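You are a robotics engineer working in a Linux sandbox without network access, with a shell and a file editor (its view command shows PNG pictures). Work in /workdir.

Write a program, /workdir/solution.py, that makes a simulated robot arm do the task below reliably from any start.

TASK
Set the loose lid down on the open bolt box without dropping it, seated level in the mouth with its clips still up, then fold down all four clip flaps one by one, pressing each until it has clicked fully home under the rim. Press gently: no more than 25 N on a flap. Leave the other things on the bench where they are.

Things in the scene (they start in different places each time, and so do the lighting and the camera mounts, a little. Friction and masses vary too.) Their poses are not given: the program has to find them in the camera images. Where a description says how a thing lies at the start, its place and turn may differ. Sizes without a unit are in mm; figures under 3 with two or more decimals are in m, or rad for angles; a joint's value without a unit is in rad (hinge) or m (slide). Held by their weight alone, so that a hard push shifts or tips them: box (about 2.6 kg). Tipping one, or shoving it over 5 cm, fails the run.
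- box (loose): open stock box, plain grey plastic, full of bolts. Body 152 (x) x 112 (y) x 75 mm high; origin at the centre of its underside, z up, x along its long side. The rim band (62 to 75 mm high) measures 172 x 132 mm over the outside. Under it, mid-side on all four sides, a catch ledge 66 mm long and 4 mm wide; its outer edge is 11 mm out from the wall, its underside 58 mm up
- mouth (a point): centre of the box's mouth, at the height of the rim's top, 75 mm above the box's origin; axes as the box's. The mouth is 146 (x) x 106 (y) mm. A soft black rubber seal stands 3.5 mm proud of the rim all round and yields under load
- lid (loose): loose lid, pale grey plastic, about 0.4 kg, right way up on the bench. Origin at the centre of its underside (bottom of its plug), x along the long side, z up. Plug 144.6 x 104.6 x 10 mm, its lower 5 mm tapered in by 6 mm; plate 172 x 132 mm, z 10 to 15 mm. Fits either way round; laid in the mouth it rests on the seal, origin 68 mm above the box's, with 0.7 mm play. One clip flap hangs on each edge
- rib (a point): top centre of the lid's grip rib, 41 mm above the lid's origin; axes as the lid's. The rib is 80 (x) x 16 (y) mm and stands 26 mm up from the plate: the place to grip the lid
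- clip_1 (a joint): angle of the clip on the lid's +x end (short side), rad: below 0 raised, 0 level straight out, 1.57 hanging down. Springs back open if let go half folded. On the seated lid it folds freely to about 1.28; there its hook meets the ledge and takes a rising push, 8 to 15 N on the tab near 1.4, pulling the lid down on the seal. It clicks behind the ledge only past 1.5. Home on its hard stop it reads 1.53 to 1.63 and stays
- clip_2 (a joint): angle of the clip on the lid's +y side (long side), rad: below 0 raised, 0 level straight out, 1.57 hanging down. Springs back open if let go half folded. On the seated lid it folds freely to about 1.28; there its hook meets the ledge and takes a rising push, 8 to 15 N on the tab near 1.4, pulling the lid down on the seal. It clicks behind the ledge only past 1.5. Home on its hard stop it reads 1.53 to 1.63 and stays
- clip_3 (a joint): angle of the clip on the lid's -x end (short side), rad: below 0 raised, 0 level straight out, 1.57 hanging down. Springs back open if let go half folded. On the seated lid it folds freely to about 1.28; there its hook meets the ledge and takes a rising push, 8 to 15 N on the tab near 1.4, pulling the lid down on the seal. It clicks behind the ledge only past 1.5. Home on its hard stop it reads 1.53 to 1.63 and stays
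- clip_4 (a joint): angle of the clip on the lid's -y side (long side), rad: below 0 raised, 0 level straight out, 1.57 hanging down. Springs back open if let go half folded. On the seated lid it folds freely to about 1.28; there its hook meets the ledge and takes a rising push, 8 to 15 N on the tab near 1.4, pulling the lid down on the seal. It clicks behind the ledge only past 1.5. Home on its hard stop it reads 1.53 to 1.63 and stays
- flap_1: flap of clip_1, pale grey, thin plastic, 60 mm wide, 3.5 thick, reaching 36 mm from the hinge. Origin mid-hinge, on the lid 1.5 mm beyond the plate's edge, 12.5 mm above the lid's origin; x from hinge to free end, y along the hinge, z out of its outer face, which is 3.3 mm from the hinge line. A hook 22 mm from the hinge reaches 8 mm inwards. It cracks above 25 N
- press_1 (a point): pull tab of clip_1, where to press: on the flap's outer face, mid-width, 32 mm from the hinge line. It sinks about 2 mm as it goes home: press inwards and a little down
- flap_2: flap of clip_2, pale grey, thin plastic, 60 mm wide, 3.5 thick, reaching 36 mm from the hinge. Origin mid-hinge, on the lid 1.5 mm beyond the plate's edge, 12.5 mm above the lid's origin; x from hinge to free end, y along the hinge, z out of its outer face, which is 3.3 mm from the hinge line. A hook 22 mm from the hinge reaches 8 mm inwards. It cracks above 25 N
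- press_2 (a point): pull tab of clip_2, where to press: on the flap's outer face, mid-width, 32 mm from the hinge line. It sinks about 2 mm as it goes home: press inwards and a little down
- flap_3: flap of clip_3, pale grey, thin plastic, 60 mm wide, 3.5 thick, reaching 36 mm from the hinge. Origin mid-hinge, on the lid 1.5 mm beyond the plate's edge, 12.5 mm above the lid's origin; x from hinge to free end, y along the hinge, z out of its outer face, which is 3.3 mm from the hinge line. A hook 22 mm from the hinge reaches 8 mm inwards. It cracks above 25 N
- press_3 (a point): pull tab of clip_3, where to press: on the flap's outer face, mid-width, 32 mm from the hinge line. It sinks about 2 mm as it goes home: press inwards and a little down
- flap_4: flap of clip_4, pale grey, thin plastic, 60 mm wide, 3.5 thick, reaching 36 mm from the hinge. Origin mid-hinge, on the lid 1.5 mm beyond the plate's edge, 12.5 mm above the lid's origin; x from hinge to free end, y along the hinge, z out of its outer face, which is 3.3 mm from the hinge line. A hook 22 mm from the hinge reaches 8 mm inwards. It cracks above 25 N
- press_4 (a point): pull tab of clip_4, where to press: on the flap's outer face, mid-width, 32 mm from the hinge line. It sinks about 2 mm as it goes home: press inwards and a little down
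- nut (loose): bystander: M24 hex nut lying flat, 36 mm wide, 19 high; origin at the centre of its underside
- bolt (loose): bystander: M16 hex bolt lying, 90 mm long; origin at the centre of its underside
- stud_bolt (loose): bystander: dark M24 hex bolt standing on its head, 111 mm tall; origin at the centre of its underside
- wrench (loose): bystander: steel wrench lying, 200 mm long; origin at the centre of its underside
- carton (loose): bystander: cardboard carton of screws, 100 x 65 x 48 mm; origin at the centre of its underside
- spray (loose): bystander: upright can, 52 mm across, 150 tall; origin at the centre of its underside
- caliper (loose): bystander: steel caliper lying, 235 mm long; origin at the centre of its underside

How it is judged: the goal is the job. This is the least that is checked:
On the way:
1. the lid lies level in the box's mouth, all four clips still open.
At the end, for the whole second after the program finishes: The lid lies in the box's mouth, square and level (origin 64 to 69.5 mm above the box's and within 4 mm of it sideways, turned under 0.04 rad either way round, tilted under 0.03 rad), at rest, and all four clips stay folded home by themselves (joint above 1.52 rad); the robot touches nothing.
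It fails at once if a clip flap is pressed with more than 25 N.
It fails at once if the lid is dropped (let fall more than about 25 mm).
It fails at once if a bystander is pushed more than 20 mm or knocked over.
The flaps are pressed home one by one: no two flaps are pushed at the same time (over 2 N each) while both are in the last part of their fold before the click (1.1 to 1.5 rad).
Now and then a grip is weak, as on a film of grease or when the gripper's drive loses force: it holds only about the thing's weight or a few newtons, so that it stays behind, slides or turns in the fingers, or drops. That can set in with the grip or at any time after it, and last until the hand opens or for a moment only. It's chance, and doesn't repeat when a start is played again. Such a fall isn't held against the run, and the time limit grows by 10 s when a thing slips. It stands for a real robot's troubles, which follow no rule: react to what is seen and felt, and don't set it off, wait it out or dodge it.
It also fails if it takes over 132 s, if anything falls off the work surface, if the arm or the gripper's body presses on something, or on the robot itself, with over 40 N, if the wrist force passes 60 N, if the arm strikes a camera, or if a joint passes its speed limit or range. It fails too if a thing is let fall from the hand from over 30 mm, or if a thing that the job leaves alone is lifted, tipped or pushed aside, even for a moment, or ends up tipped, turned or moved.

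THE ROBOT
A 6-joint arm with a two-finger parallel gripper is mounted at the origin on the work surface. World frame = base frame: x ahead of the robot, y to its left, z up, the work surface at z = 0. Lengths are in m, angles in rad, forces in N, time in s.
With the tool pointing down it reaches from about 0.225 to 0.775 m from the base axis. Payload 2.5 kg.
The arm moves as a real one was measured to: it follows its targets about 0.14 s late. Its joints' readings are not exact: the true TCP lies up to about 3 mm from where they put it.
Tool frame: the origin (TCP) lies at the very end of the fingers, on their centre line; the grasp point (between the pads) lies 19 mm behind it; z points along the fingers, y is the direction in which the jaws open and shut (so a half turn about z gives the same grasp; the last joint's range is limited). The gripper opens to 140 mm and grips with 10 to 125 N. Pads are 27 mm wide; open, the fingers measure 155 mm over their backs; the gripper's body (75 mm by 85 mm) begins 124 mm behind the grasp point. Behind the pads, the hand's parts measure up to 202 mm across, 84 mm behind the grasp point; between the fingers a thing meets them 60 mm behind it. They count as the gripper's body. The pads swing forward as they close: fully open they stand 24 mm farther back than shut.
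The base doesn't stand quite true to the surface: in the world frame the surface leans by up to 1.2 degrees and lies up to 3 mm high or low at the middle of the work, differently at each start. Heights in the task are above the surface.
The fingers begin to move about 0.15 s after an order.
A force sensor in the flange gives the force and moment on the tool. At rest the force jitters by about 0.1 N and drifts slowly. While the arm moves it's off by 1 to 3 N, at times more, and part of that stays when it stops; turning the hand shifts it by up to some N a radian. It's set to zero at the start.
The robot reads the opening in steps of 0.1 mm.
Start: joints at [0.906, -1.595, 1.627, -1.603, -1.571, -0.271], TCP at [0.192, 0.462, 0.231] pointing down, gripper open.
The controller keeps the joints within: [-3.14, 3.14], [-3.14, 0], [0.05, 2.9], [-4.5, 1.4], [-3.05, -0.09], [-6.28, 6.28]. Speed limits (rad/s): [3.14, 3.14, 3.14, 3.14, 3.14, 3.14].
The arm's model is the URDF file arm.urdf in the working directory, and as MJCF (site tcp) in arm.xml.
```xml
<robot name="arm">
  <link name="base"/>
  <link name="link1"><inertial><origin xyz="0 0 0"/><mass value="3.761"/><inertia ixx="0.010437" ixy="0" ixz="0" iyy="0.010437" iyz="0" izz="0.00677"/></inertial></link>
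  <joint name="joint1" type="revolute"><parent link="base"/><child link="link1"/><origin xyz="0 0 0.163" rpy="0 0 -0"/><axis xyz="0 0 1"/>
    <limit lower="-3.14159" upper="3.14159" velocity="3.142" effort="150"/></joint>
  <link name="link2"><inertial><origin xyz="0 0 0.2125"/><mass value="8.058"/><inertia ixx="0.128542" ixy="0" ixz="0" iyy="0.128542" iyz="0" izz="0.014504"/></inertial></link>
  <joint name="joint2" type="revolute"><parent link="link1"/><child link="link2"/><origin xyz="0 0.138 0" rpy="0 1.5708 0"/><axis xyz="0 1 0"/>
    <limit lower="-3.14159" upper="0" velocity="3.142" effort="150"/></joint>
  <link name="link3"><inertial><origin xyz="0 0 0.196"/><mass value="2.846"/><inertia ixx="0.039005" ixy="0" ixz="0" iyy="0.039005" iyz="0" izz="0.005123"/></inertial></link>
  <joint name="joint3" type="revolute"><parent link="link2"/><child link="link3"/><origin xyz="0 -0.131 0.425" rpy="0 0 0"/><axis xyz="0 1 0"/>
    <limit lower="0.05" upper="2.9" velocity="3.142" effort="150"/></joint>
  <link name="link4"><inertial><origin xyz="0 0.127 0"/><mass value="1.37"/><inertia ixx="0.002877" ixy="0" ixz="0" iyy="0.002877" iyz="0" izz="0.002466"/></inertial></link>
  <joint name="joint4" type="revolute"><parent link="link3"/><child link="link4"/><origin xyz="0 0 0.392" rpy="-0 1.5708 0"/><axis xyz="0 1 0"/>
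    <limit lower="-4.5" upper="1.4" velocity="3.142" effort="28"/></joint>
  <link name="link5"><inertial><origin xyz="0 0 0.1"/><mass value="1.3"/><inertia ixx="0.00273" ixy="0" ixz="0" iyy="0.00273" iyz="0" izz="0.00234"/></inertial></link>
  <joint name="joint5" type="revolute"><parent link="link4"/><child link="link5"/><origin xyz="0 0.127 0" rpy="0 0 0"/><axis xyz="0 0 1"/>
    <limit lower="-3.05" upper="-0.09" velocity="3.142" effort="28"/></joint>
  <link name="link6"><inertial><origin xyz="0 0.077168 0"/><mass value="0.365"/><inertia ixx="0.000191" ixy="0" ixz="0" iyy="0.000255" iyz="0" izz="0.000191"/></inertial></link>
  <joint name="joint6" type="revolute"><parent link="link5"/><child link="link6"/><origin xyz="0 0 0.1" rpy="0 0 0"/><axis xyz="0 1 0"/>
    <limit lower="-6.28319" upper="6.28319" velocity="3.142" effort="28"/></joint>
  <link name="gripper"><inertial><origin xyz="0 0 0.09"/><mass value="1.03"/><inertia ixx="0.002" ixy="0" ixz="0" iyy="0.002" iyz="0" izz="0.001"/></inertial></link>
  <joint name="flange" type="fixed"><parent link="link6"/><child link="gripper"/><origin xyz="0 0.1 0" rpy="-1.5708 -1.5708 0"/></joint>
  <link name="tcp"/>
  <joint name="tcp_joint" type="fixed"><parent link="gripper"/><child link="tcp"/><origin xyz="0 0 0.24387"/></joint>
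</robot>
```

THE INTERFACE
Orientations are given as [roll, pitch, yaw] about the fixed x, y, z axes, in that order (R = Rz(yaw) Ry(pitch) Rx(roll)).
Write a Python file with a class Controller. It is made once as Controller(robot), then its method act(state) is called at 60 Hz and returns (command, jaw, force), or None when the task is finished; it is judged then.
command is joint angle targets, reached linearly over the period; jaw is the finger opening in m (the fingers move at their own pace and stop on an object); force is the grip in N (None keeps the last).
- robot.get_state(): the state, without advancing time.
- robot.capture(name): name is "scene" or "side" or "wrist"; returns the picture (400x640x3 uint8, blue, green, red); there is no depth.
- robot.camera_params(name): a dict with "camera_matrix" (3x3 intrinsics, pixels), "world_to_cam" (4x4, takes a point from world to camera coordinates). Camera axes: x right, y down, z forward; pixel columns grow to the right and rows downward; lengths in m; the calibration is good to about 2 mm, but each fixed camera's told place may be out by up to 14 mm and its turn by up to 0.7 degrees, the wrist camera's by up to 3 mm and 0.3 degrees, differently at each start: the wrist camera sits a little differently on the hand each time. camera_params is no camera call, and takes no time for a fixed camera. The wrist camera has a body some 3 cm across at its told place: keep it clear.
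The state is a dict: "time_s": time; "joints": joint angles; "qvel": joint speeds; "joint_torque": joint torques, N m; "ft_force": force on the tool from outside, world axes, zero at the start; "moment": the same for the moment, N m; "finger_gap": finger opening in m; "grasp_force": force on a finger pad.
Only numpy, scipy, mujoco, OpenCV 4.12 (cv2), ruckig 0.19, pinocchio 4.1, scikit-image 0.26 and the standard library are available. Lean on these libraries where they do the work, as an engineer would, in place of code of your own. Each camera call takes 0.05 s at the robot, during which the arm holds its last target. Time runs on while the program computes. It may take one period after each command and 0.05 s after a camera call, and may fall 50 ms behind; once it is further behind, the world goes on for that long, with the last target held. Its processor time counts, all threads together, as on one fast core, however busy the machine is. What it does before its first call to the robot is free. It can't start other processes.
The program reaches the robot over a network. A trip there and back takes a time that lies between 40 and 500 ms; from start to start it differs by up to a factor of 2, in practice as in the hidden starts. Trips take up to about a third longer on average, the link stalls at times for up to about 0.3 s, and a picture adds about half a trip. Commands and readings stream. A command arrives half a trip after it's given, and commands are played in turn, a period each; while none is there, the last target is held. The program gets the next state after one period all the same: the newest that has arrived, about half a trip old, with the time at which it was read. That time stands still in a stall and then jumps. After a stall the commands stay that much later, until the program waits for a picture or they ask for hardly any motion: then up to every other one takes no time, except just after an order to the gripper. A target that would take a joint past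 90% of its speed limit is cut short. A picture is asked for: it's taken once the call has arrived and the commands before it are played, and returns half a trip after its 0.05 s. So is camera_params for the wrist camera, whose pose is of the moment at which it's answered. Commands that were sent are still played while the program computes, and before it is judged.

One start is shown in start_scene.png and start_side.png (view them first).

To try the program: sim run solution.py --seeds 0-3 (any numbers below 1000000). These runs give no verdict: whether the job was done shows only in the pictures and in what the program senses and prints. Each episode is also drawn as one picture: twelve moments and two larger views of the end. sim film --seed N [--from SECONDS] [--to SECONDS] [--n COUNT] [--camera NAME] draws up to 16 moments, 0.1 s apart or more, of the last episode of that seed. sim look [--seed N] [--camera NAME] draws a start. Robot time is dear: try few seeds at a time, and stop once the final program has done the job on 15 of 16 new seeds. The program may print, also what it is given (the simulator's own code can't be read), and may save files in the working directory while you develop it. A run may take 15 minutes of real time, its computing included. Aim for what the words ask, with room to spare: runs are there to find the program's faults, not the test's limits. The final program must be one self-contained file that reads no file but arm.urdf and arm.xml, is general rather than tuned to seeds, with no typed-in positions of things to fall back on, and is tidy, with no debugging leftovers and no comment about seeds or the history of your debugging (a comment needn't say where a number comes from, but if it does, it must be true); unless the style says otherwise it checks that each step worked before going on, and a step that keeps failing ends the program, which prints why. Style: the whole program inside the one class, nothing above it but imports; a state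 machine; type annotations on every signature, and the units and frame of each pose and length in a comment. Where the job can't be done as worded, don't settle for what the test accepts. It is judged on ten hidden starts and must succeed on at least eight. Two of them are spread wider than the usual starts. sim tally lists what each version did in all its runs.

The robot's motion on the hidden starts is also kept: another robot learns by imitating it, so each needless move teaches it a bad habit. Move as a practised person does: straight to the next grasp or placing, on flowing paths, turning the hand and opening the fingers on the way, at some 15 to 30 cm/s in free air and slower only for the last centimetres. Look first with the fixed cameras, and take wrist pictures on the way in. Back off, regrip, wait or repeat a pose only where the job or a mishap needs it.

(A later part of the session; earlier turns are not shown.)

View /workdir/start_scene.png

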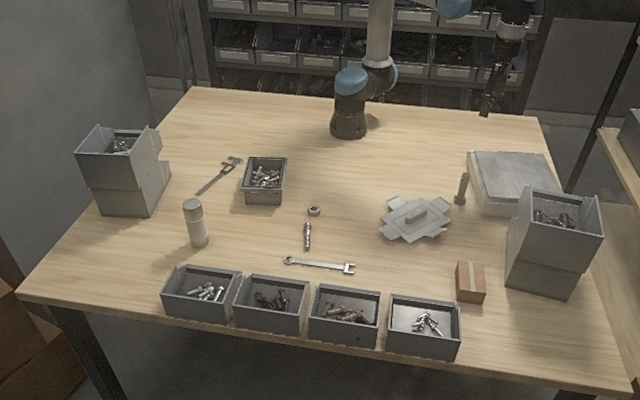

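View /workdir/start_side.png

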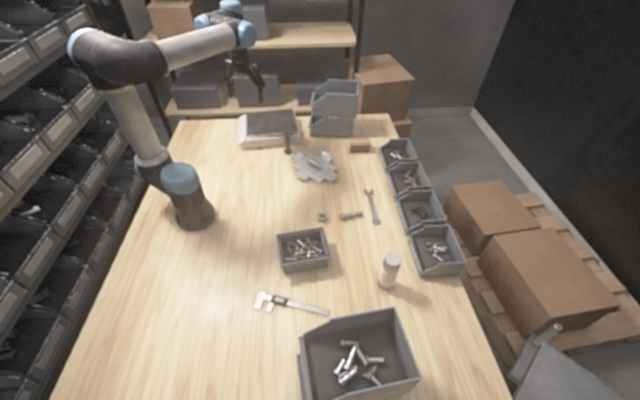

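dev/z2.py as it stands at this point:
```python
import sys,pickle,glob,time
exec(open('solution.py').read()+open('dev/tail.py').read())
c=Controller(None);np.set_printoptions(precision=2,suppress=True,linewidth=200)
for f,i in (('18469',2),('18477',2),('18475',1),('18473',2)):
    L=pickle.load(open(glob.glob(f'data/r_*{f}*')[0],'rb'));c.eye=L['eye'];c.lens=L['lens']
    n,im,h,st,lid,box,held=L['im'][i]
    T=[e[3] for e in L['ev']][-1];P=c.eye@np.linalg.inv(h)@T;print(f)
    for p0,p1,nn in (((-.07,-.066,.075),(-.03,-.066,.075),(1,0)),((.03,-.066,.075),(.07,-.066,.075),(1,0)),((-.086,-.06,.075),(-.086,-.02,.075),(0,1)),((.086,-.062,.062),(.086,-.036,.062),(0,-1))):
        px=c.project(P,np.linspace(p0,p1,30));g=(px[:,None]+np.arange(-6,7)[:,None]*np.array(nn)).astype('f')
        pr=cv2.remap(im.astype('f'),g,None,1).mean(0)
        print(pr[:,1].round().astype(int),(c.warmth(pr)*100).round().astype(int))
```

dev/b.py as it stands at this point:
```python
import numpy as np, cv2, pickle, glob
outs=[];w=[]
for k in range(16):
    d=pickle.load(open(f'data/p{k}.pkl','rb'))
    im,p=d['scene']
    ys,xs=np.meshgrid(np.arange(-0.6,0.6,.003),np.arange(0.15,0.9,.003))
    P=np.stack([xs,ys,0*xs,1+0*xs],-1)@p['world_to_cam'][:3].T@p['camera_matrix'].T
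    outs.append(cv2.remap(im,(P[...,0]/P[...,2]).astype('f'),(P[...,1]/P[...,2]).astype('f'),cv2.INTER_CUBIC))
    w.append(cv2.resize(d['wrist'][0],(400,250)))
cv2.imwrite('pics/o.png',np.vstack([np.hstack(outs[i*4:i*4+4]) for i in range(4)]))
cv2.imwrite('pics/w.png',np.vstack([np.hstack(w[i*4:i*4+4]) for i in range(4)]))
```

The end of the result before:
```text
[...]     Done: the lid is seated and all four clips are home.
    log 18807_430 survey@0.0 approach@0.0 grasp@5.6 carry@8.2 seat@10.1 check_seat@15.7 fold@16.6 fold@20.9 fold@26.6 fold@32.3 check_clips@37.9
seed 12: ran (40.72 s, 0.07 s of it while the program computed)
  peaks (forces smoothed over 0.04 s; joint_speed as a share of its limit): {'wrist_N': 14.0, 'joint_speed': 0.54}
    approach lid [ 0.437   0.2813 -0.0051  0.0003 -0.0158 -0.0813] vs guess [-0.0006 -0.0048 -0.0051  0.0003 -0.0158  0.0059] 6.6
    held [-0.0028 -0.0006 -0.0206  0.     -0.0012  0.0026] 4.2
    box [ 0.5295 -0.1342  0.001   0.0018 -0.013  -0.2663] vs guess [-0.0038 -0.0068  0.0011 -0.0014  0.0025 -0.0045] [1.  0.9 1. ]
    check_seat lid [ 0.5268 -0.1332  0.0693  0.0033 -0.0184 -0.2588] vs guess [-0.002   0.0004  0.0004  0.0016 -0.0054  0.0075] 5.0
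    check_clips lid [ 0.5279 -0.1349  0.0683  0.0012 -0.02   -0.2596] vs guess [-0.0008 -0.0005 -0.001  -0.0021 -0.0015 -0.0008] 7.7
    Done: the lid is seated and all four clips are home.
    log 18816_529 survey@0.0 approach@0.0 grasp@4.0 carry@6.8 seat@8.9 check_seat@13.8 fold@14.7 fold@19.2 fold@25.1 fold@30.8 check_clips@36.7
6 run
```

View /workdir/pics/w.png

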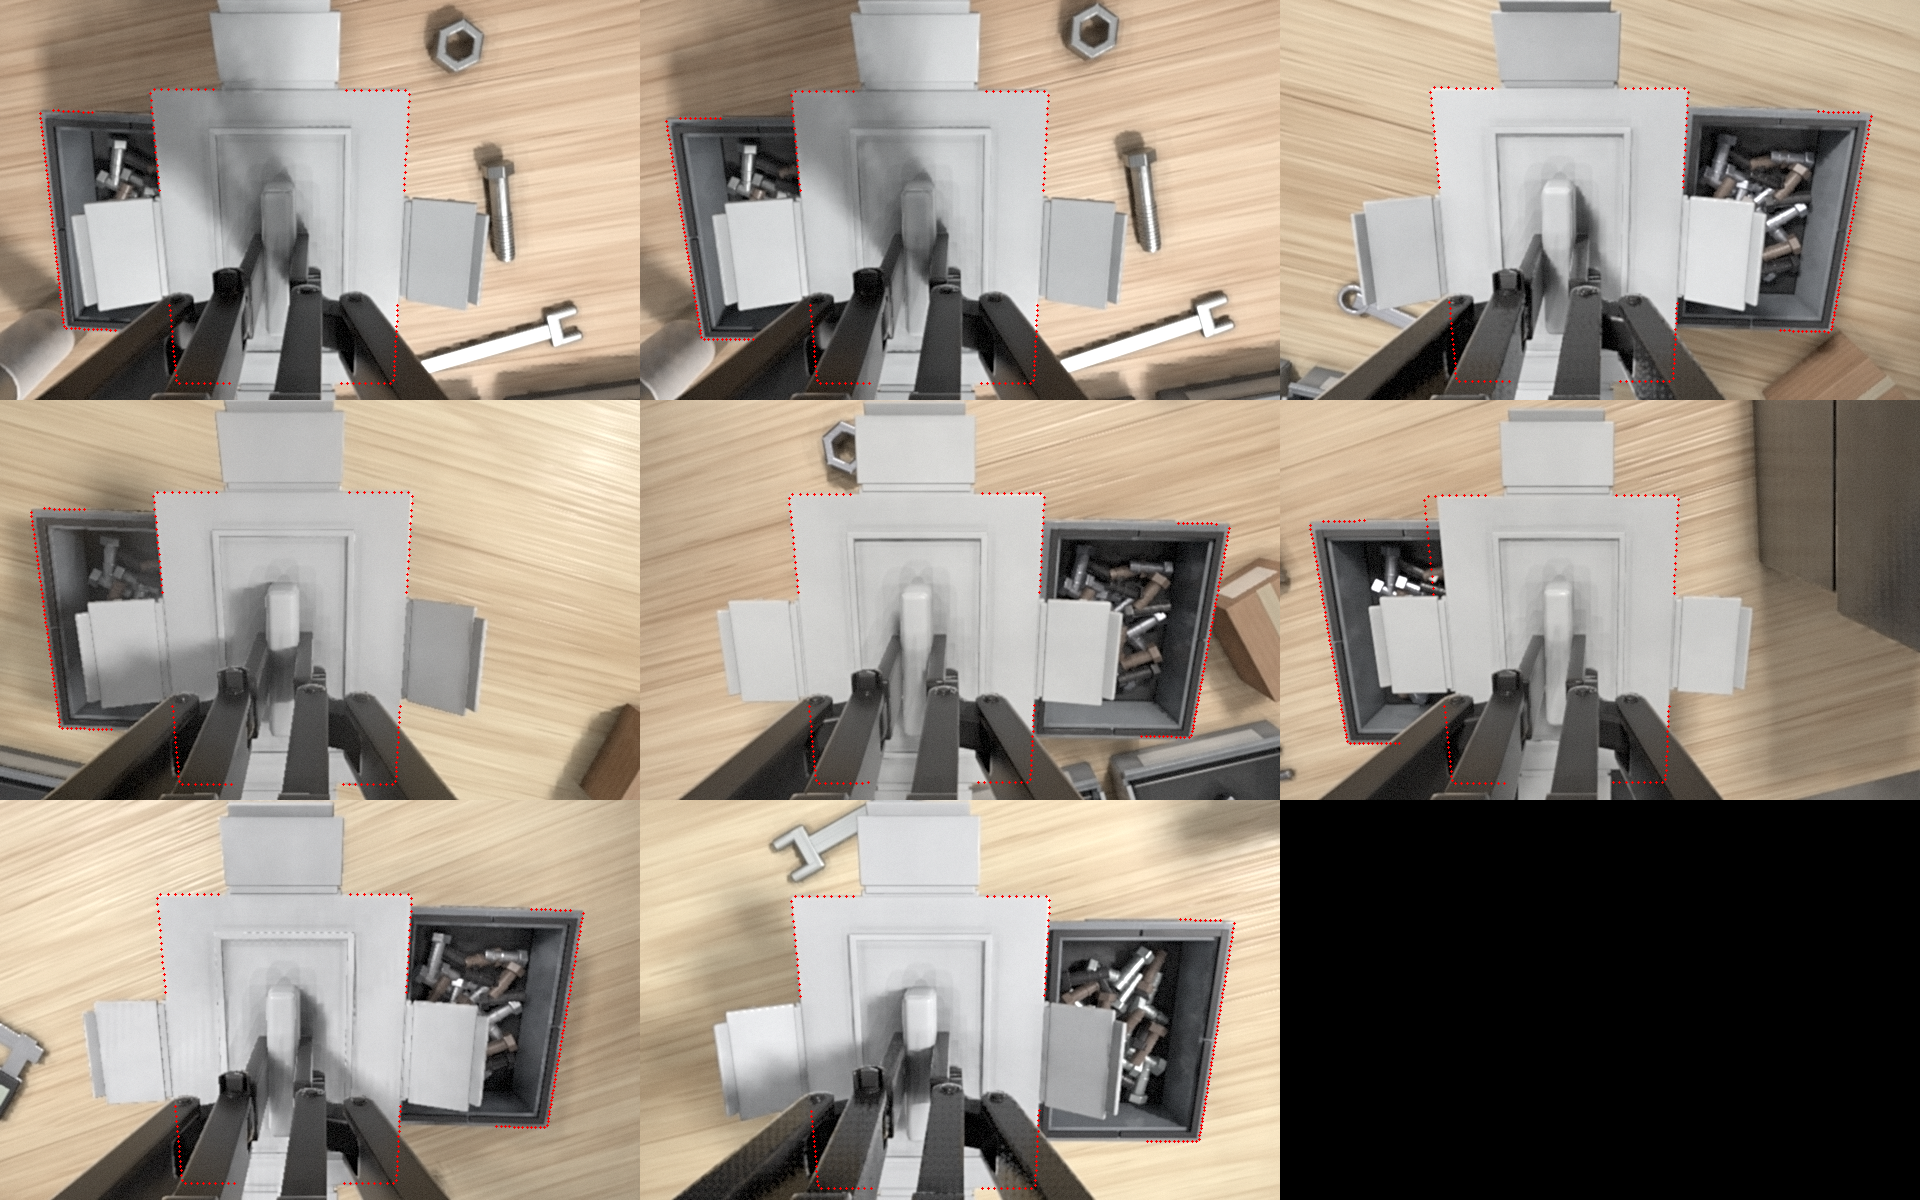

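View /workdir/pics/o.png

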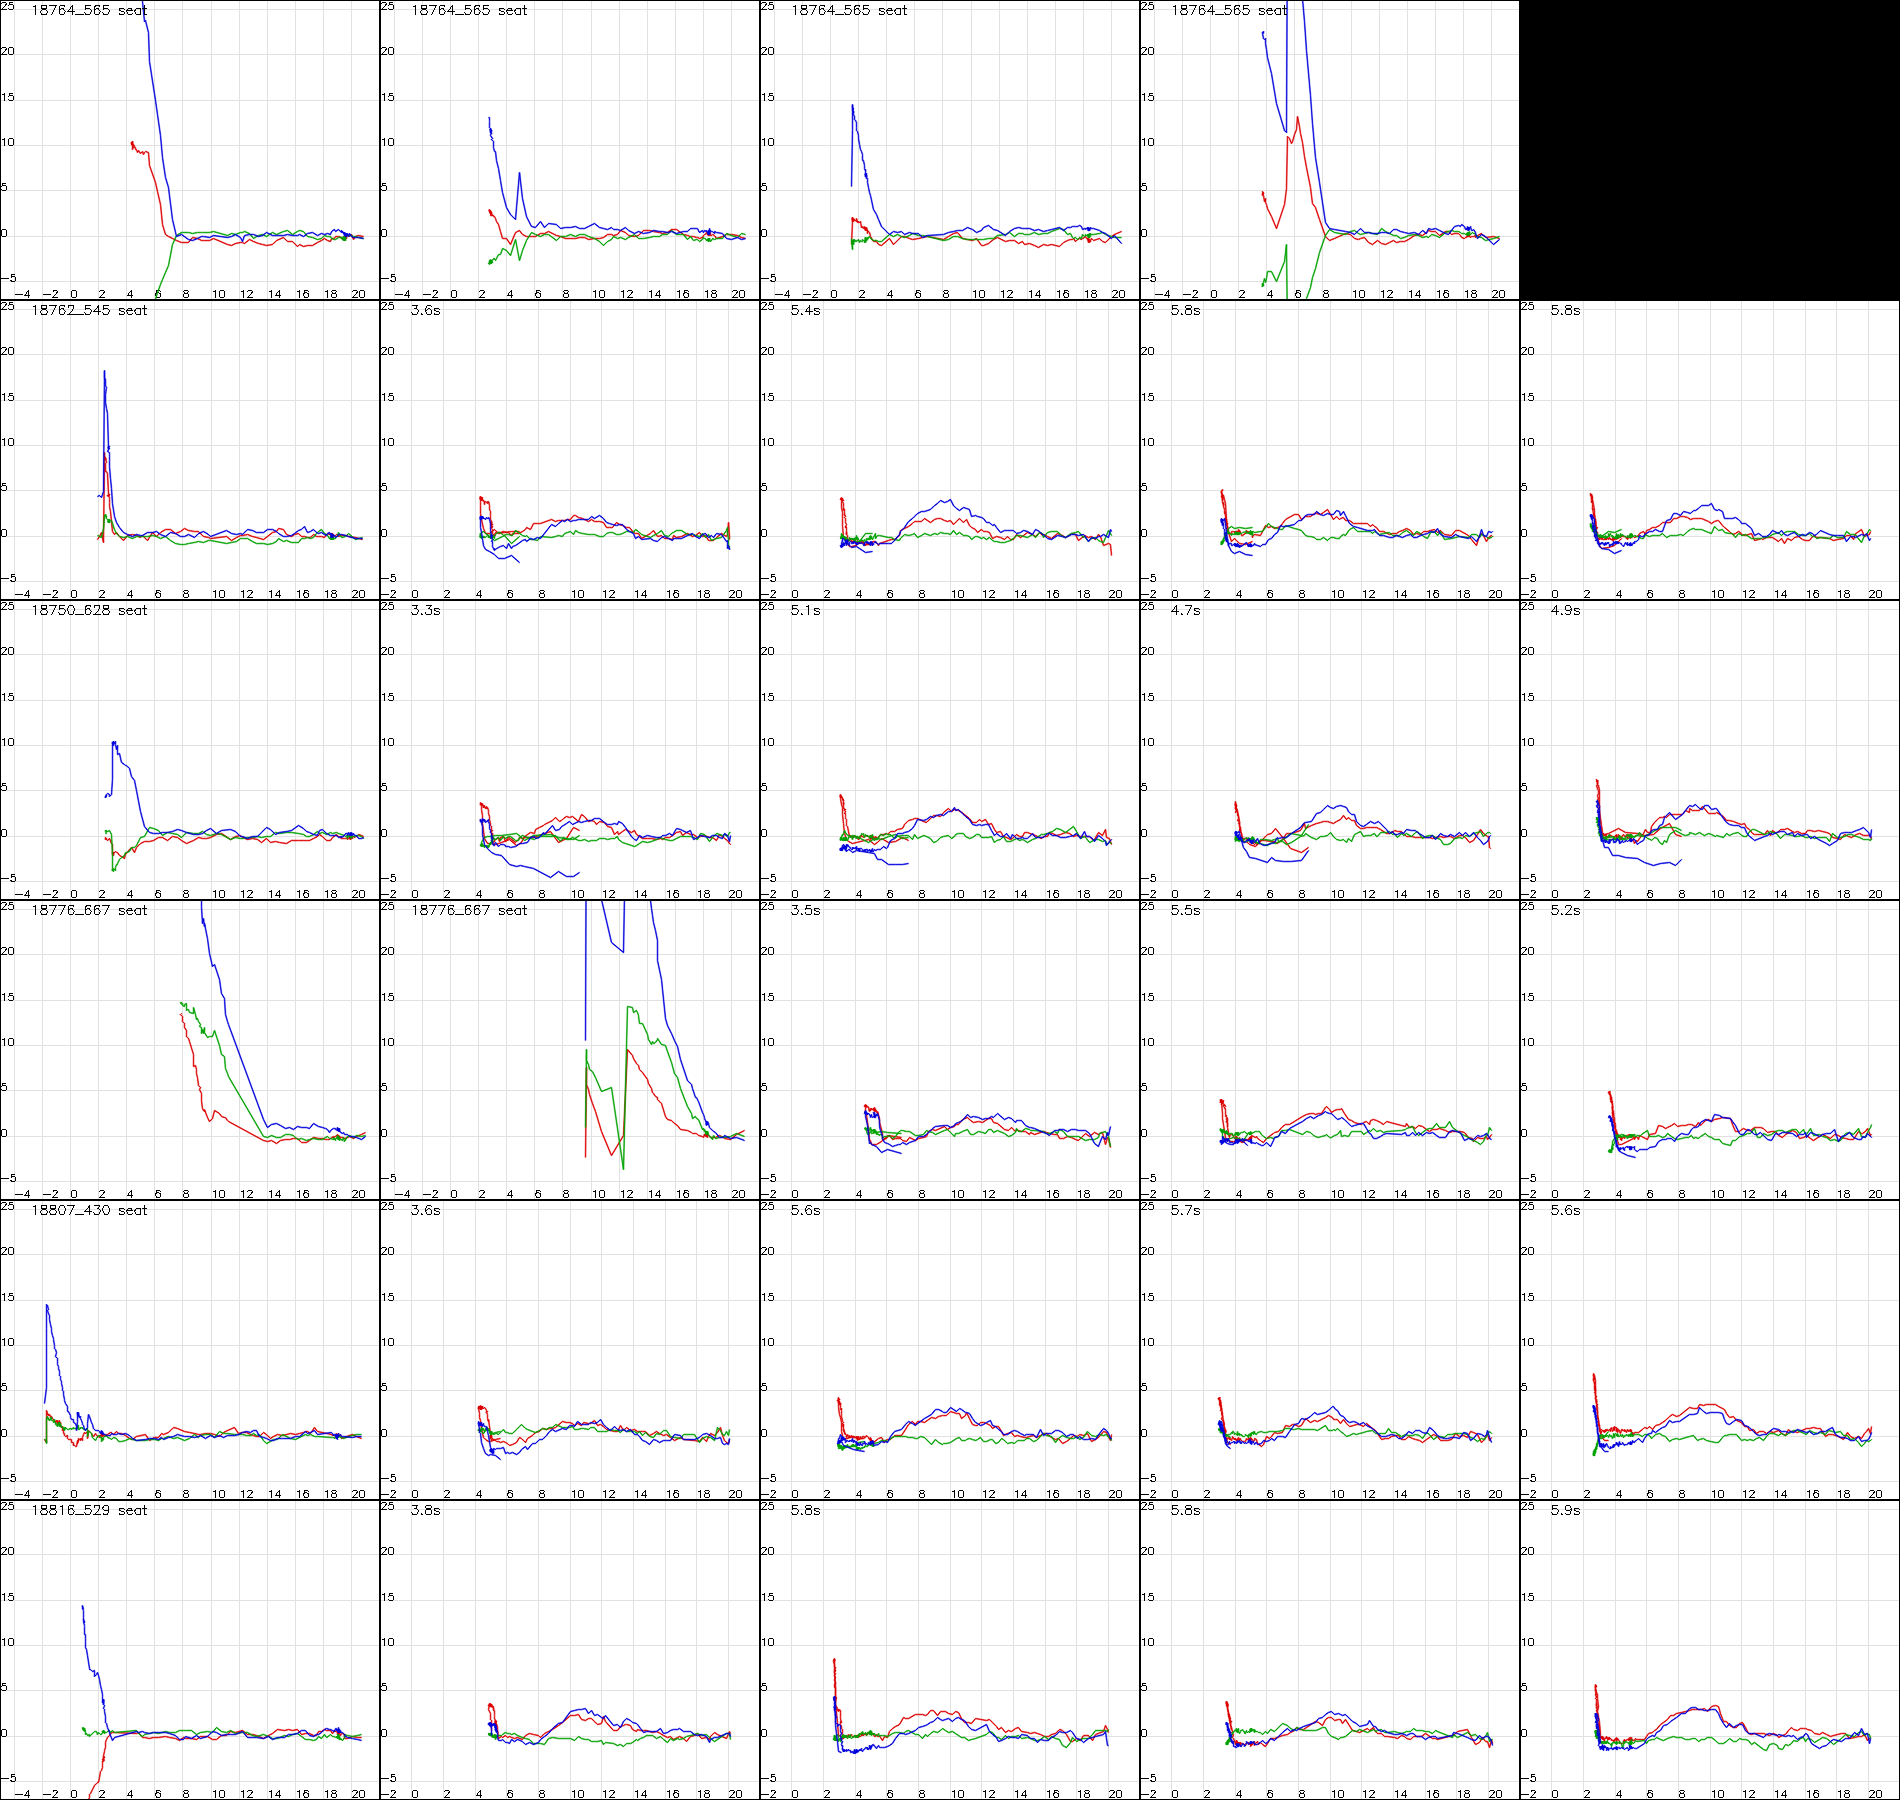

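```bash
cd /workdir; cat > dev/strip.py <<'E'
import sys,pickle,glob,time
exec(open('solution.py').read()+open('dev/tail.py').read())
c=Controller(None);cols=[]
for f in sorted(glob.glob('data/r_*')):
    L=pickle.load(open(f,'rb'));c.eye=L['eye'];c.lens=L['lens']
    for n,im,h,st,lid,box,held in [i for i in L['im'] if i[0]=='carry'][:2]:
        c.state=st;c.box=box;c.held=held;far=-np.sign((np.linalg.inv(box)@h)[1,3])
        T=B.find_box(c,im,h,far,1)
        if T is None: continue
        P=c.eye@np.linalg.inv(h)@T
        x,y=np.mgrid[.098:-.098:-.0006,-.075:.078:.0006]
        px=c.project(P,np.stack([x,y*far,0*x+.0785],-1)).astype('f')
        o=cv2.convertScaleAbs(cv2.remap(im,px,None,cv2.INTER_CUBIC),alpha=1.5)
        for v in (.073,.076,.081,.086):
            for s in (1,-1): o[int((.098-s*v)/.0006),-12:]=(0,0,255)
            o[:12,int((v-.02+.075)/.0006)]=(0,0,255)
        cv2.putText(o,f[7:12],(0,160),0,.5,(255,0,0));cols.append(o)
cols+=[cols[0]*0]*(-len(cols)%7)
cv2.imwrite('pics/w.png',np.vstack([np.hstack(cols[i:i+7]) for i in range(0,len(cols),7)]))
E
python dev/strip.py
```

View /workdir/pics/w.png

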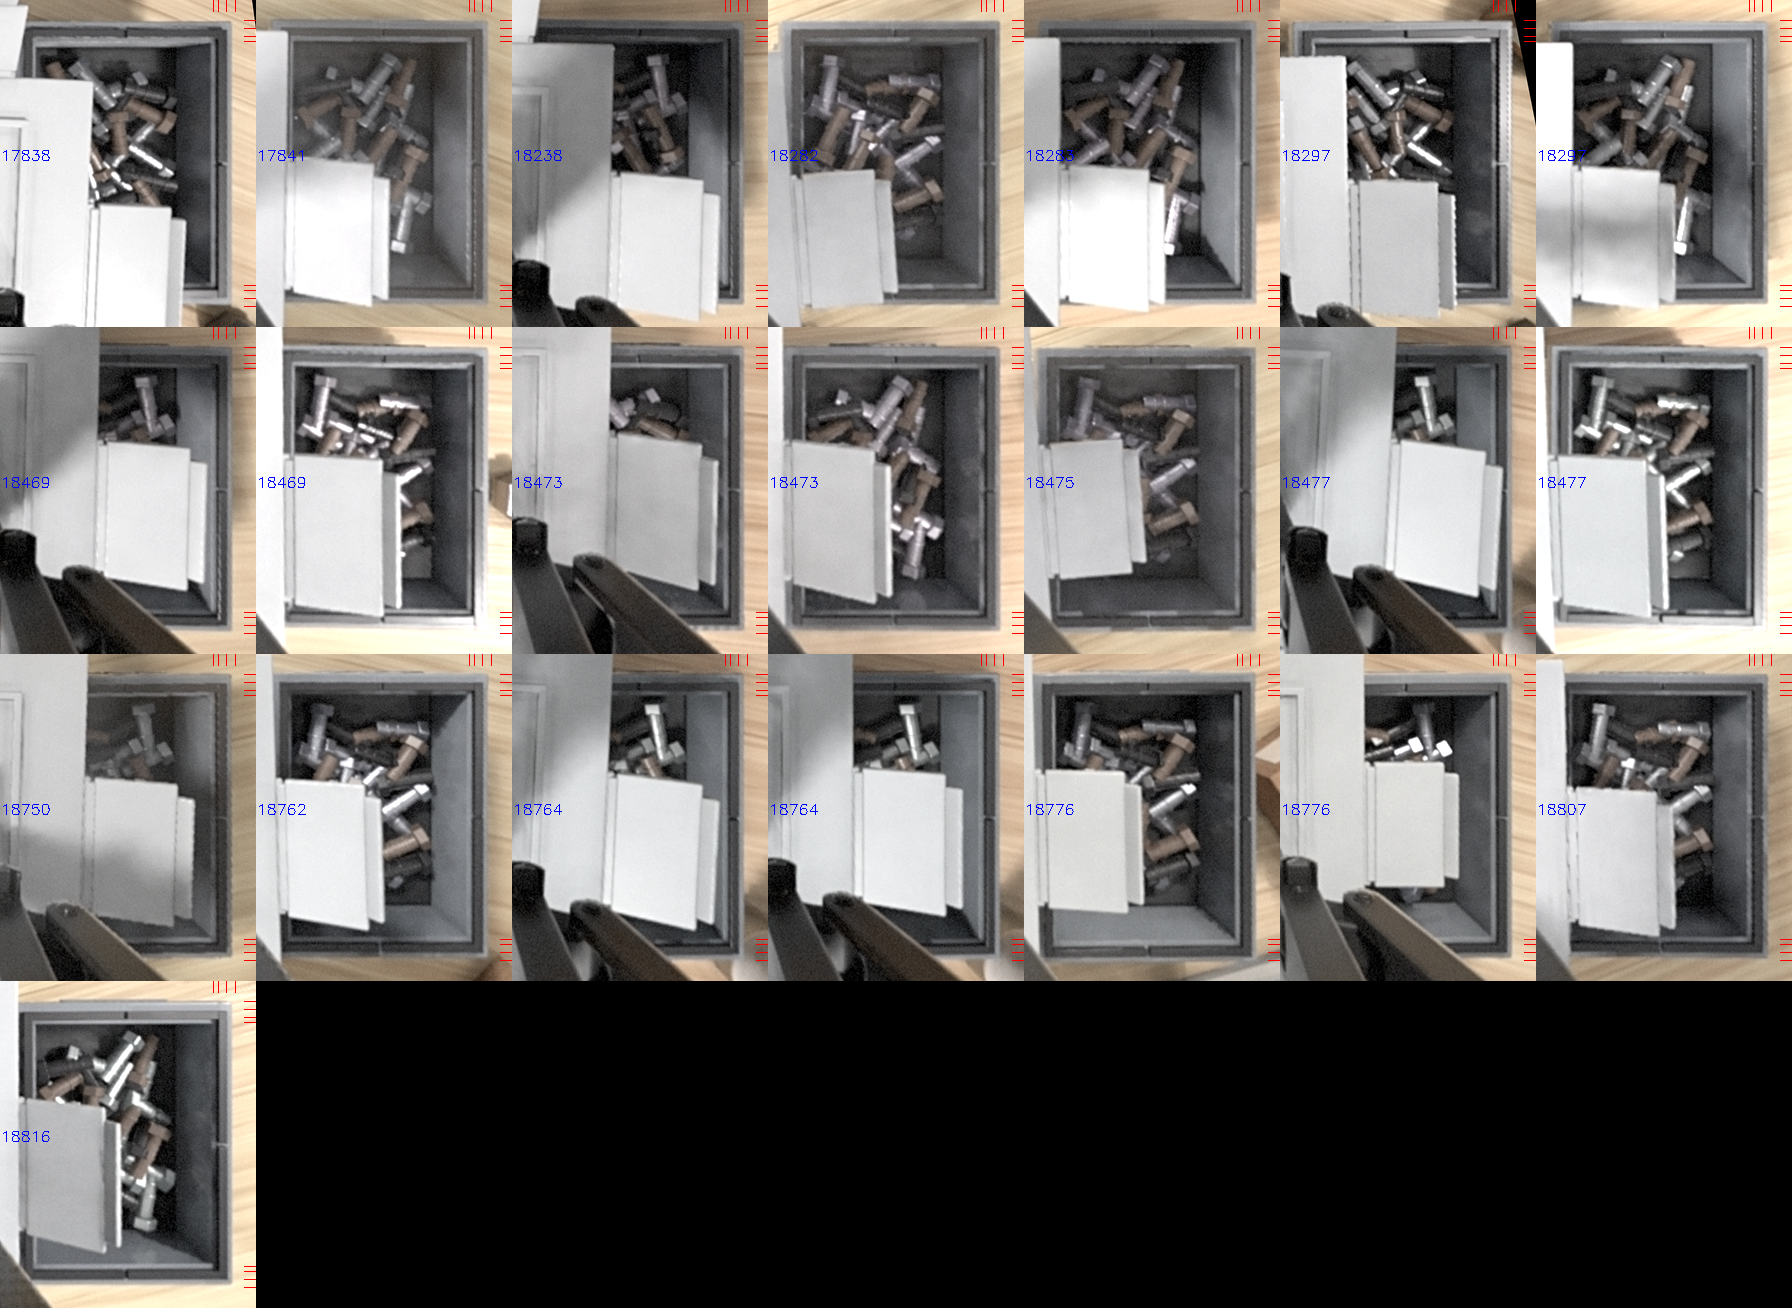

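```bash
cd /workdir; cat > dev/prof.py <<'E'
import sys,pickle,glob,time
exec(open('solution.py').read()+open('dev/tail.py').read())
c=Controller(None);O=np.full((900,1800,3),255,np.uint8);rng=np.random.default_rng(0)
d=np.arange(-.018,.008,.0002)
for k in range(3):
    for v in range(-18,8,1): cv2.line(O,(k*600+int((v+18)*23),0),(k*600+int((v+18)*23),900),(220,)*3); v%2 or cv2.putText(O,str(v),(k*600+int((v+18)*23),890),0,.4,0)
for f in sorted(glob.glob('data/r_*')):
    if f[7:12] in ('18764','18776','18238','17838'): continue
    L=pickle.load(open(f,'rb'));c.eye=L['eye'];c.lens=L['lens']
    for n,im,h,st,lid,box,held in [i for i in L['im'] if i[0]=='carry'][:2]:
        c.state=st;c.box=box;c.held=held;far=-np.sign((np.linalg.inv(box)@h)[1,3])
        T=B.find_box(c,im,h,far,1)
        if T is None: continue
        P=c.eye@np.linalg.inv(h)@T;g=c.brightness(im);col=rng.integers(0,200,3).tolist()
        for k,(p0,p1,nn) in enumerate((((.01,.066),(.07,.066),(0,1)),((-.086,.04),(-.086,.052),(-1,0)),((.086,.035),(.086,.052),(1,0)))):
            p=np.linspace(p0,p1,30)[:,None]+d[:,None]*np.array(nn);p=np.dstack([p*[1,far],0*p[...,0]+.075])
            pr=cv2.remap(g,c.project(P,p).astype('f'),None,cv2.INTER_CUBIC).mean(0);pr-=pr[50:75].mean()
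            cv2.polylines(O,[np.c_[k*600+(d*1e3+18)*23,560-pr*500].astype(np.int32)],False,col,1,cv2.LINE_AA)
cv2.imwrite('pics/w.png',O)
E
python dev/prof.py
```

View /workdir/pics/w.png

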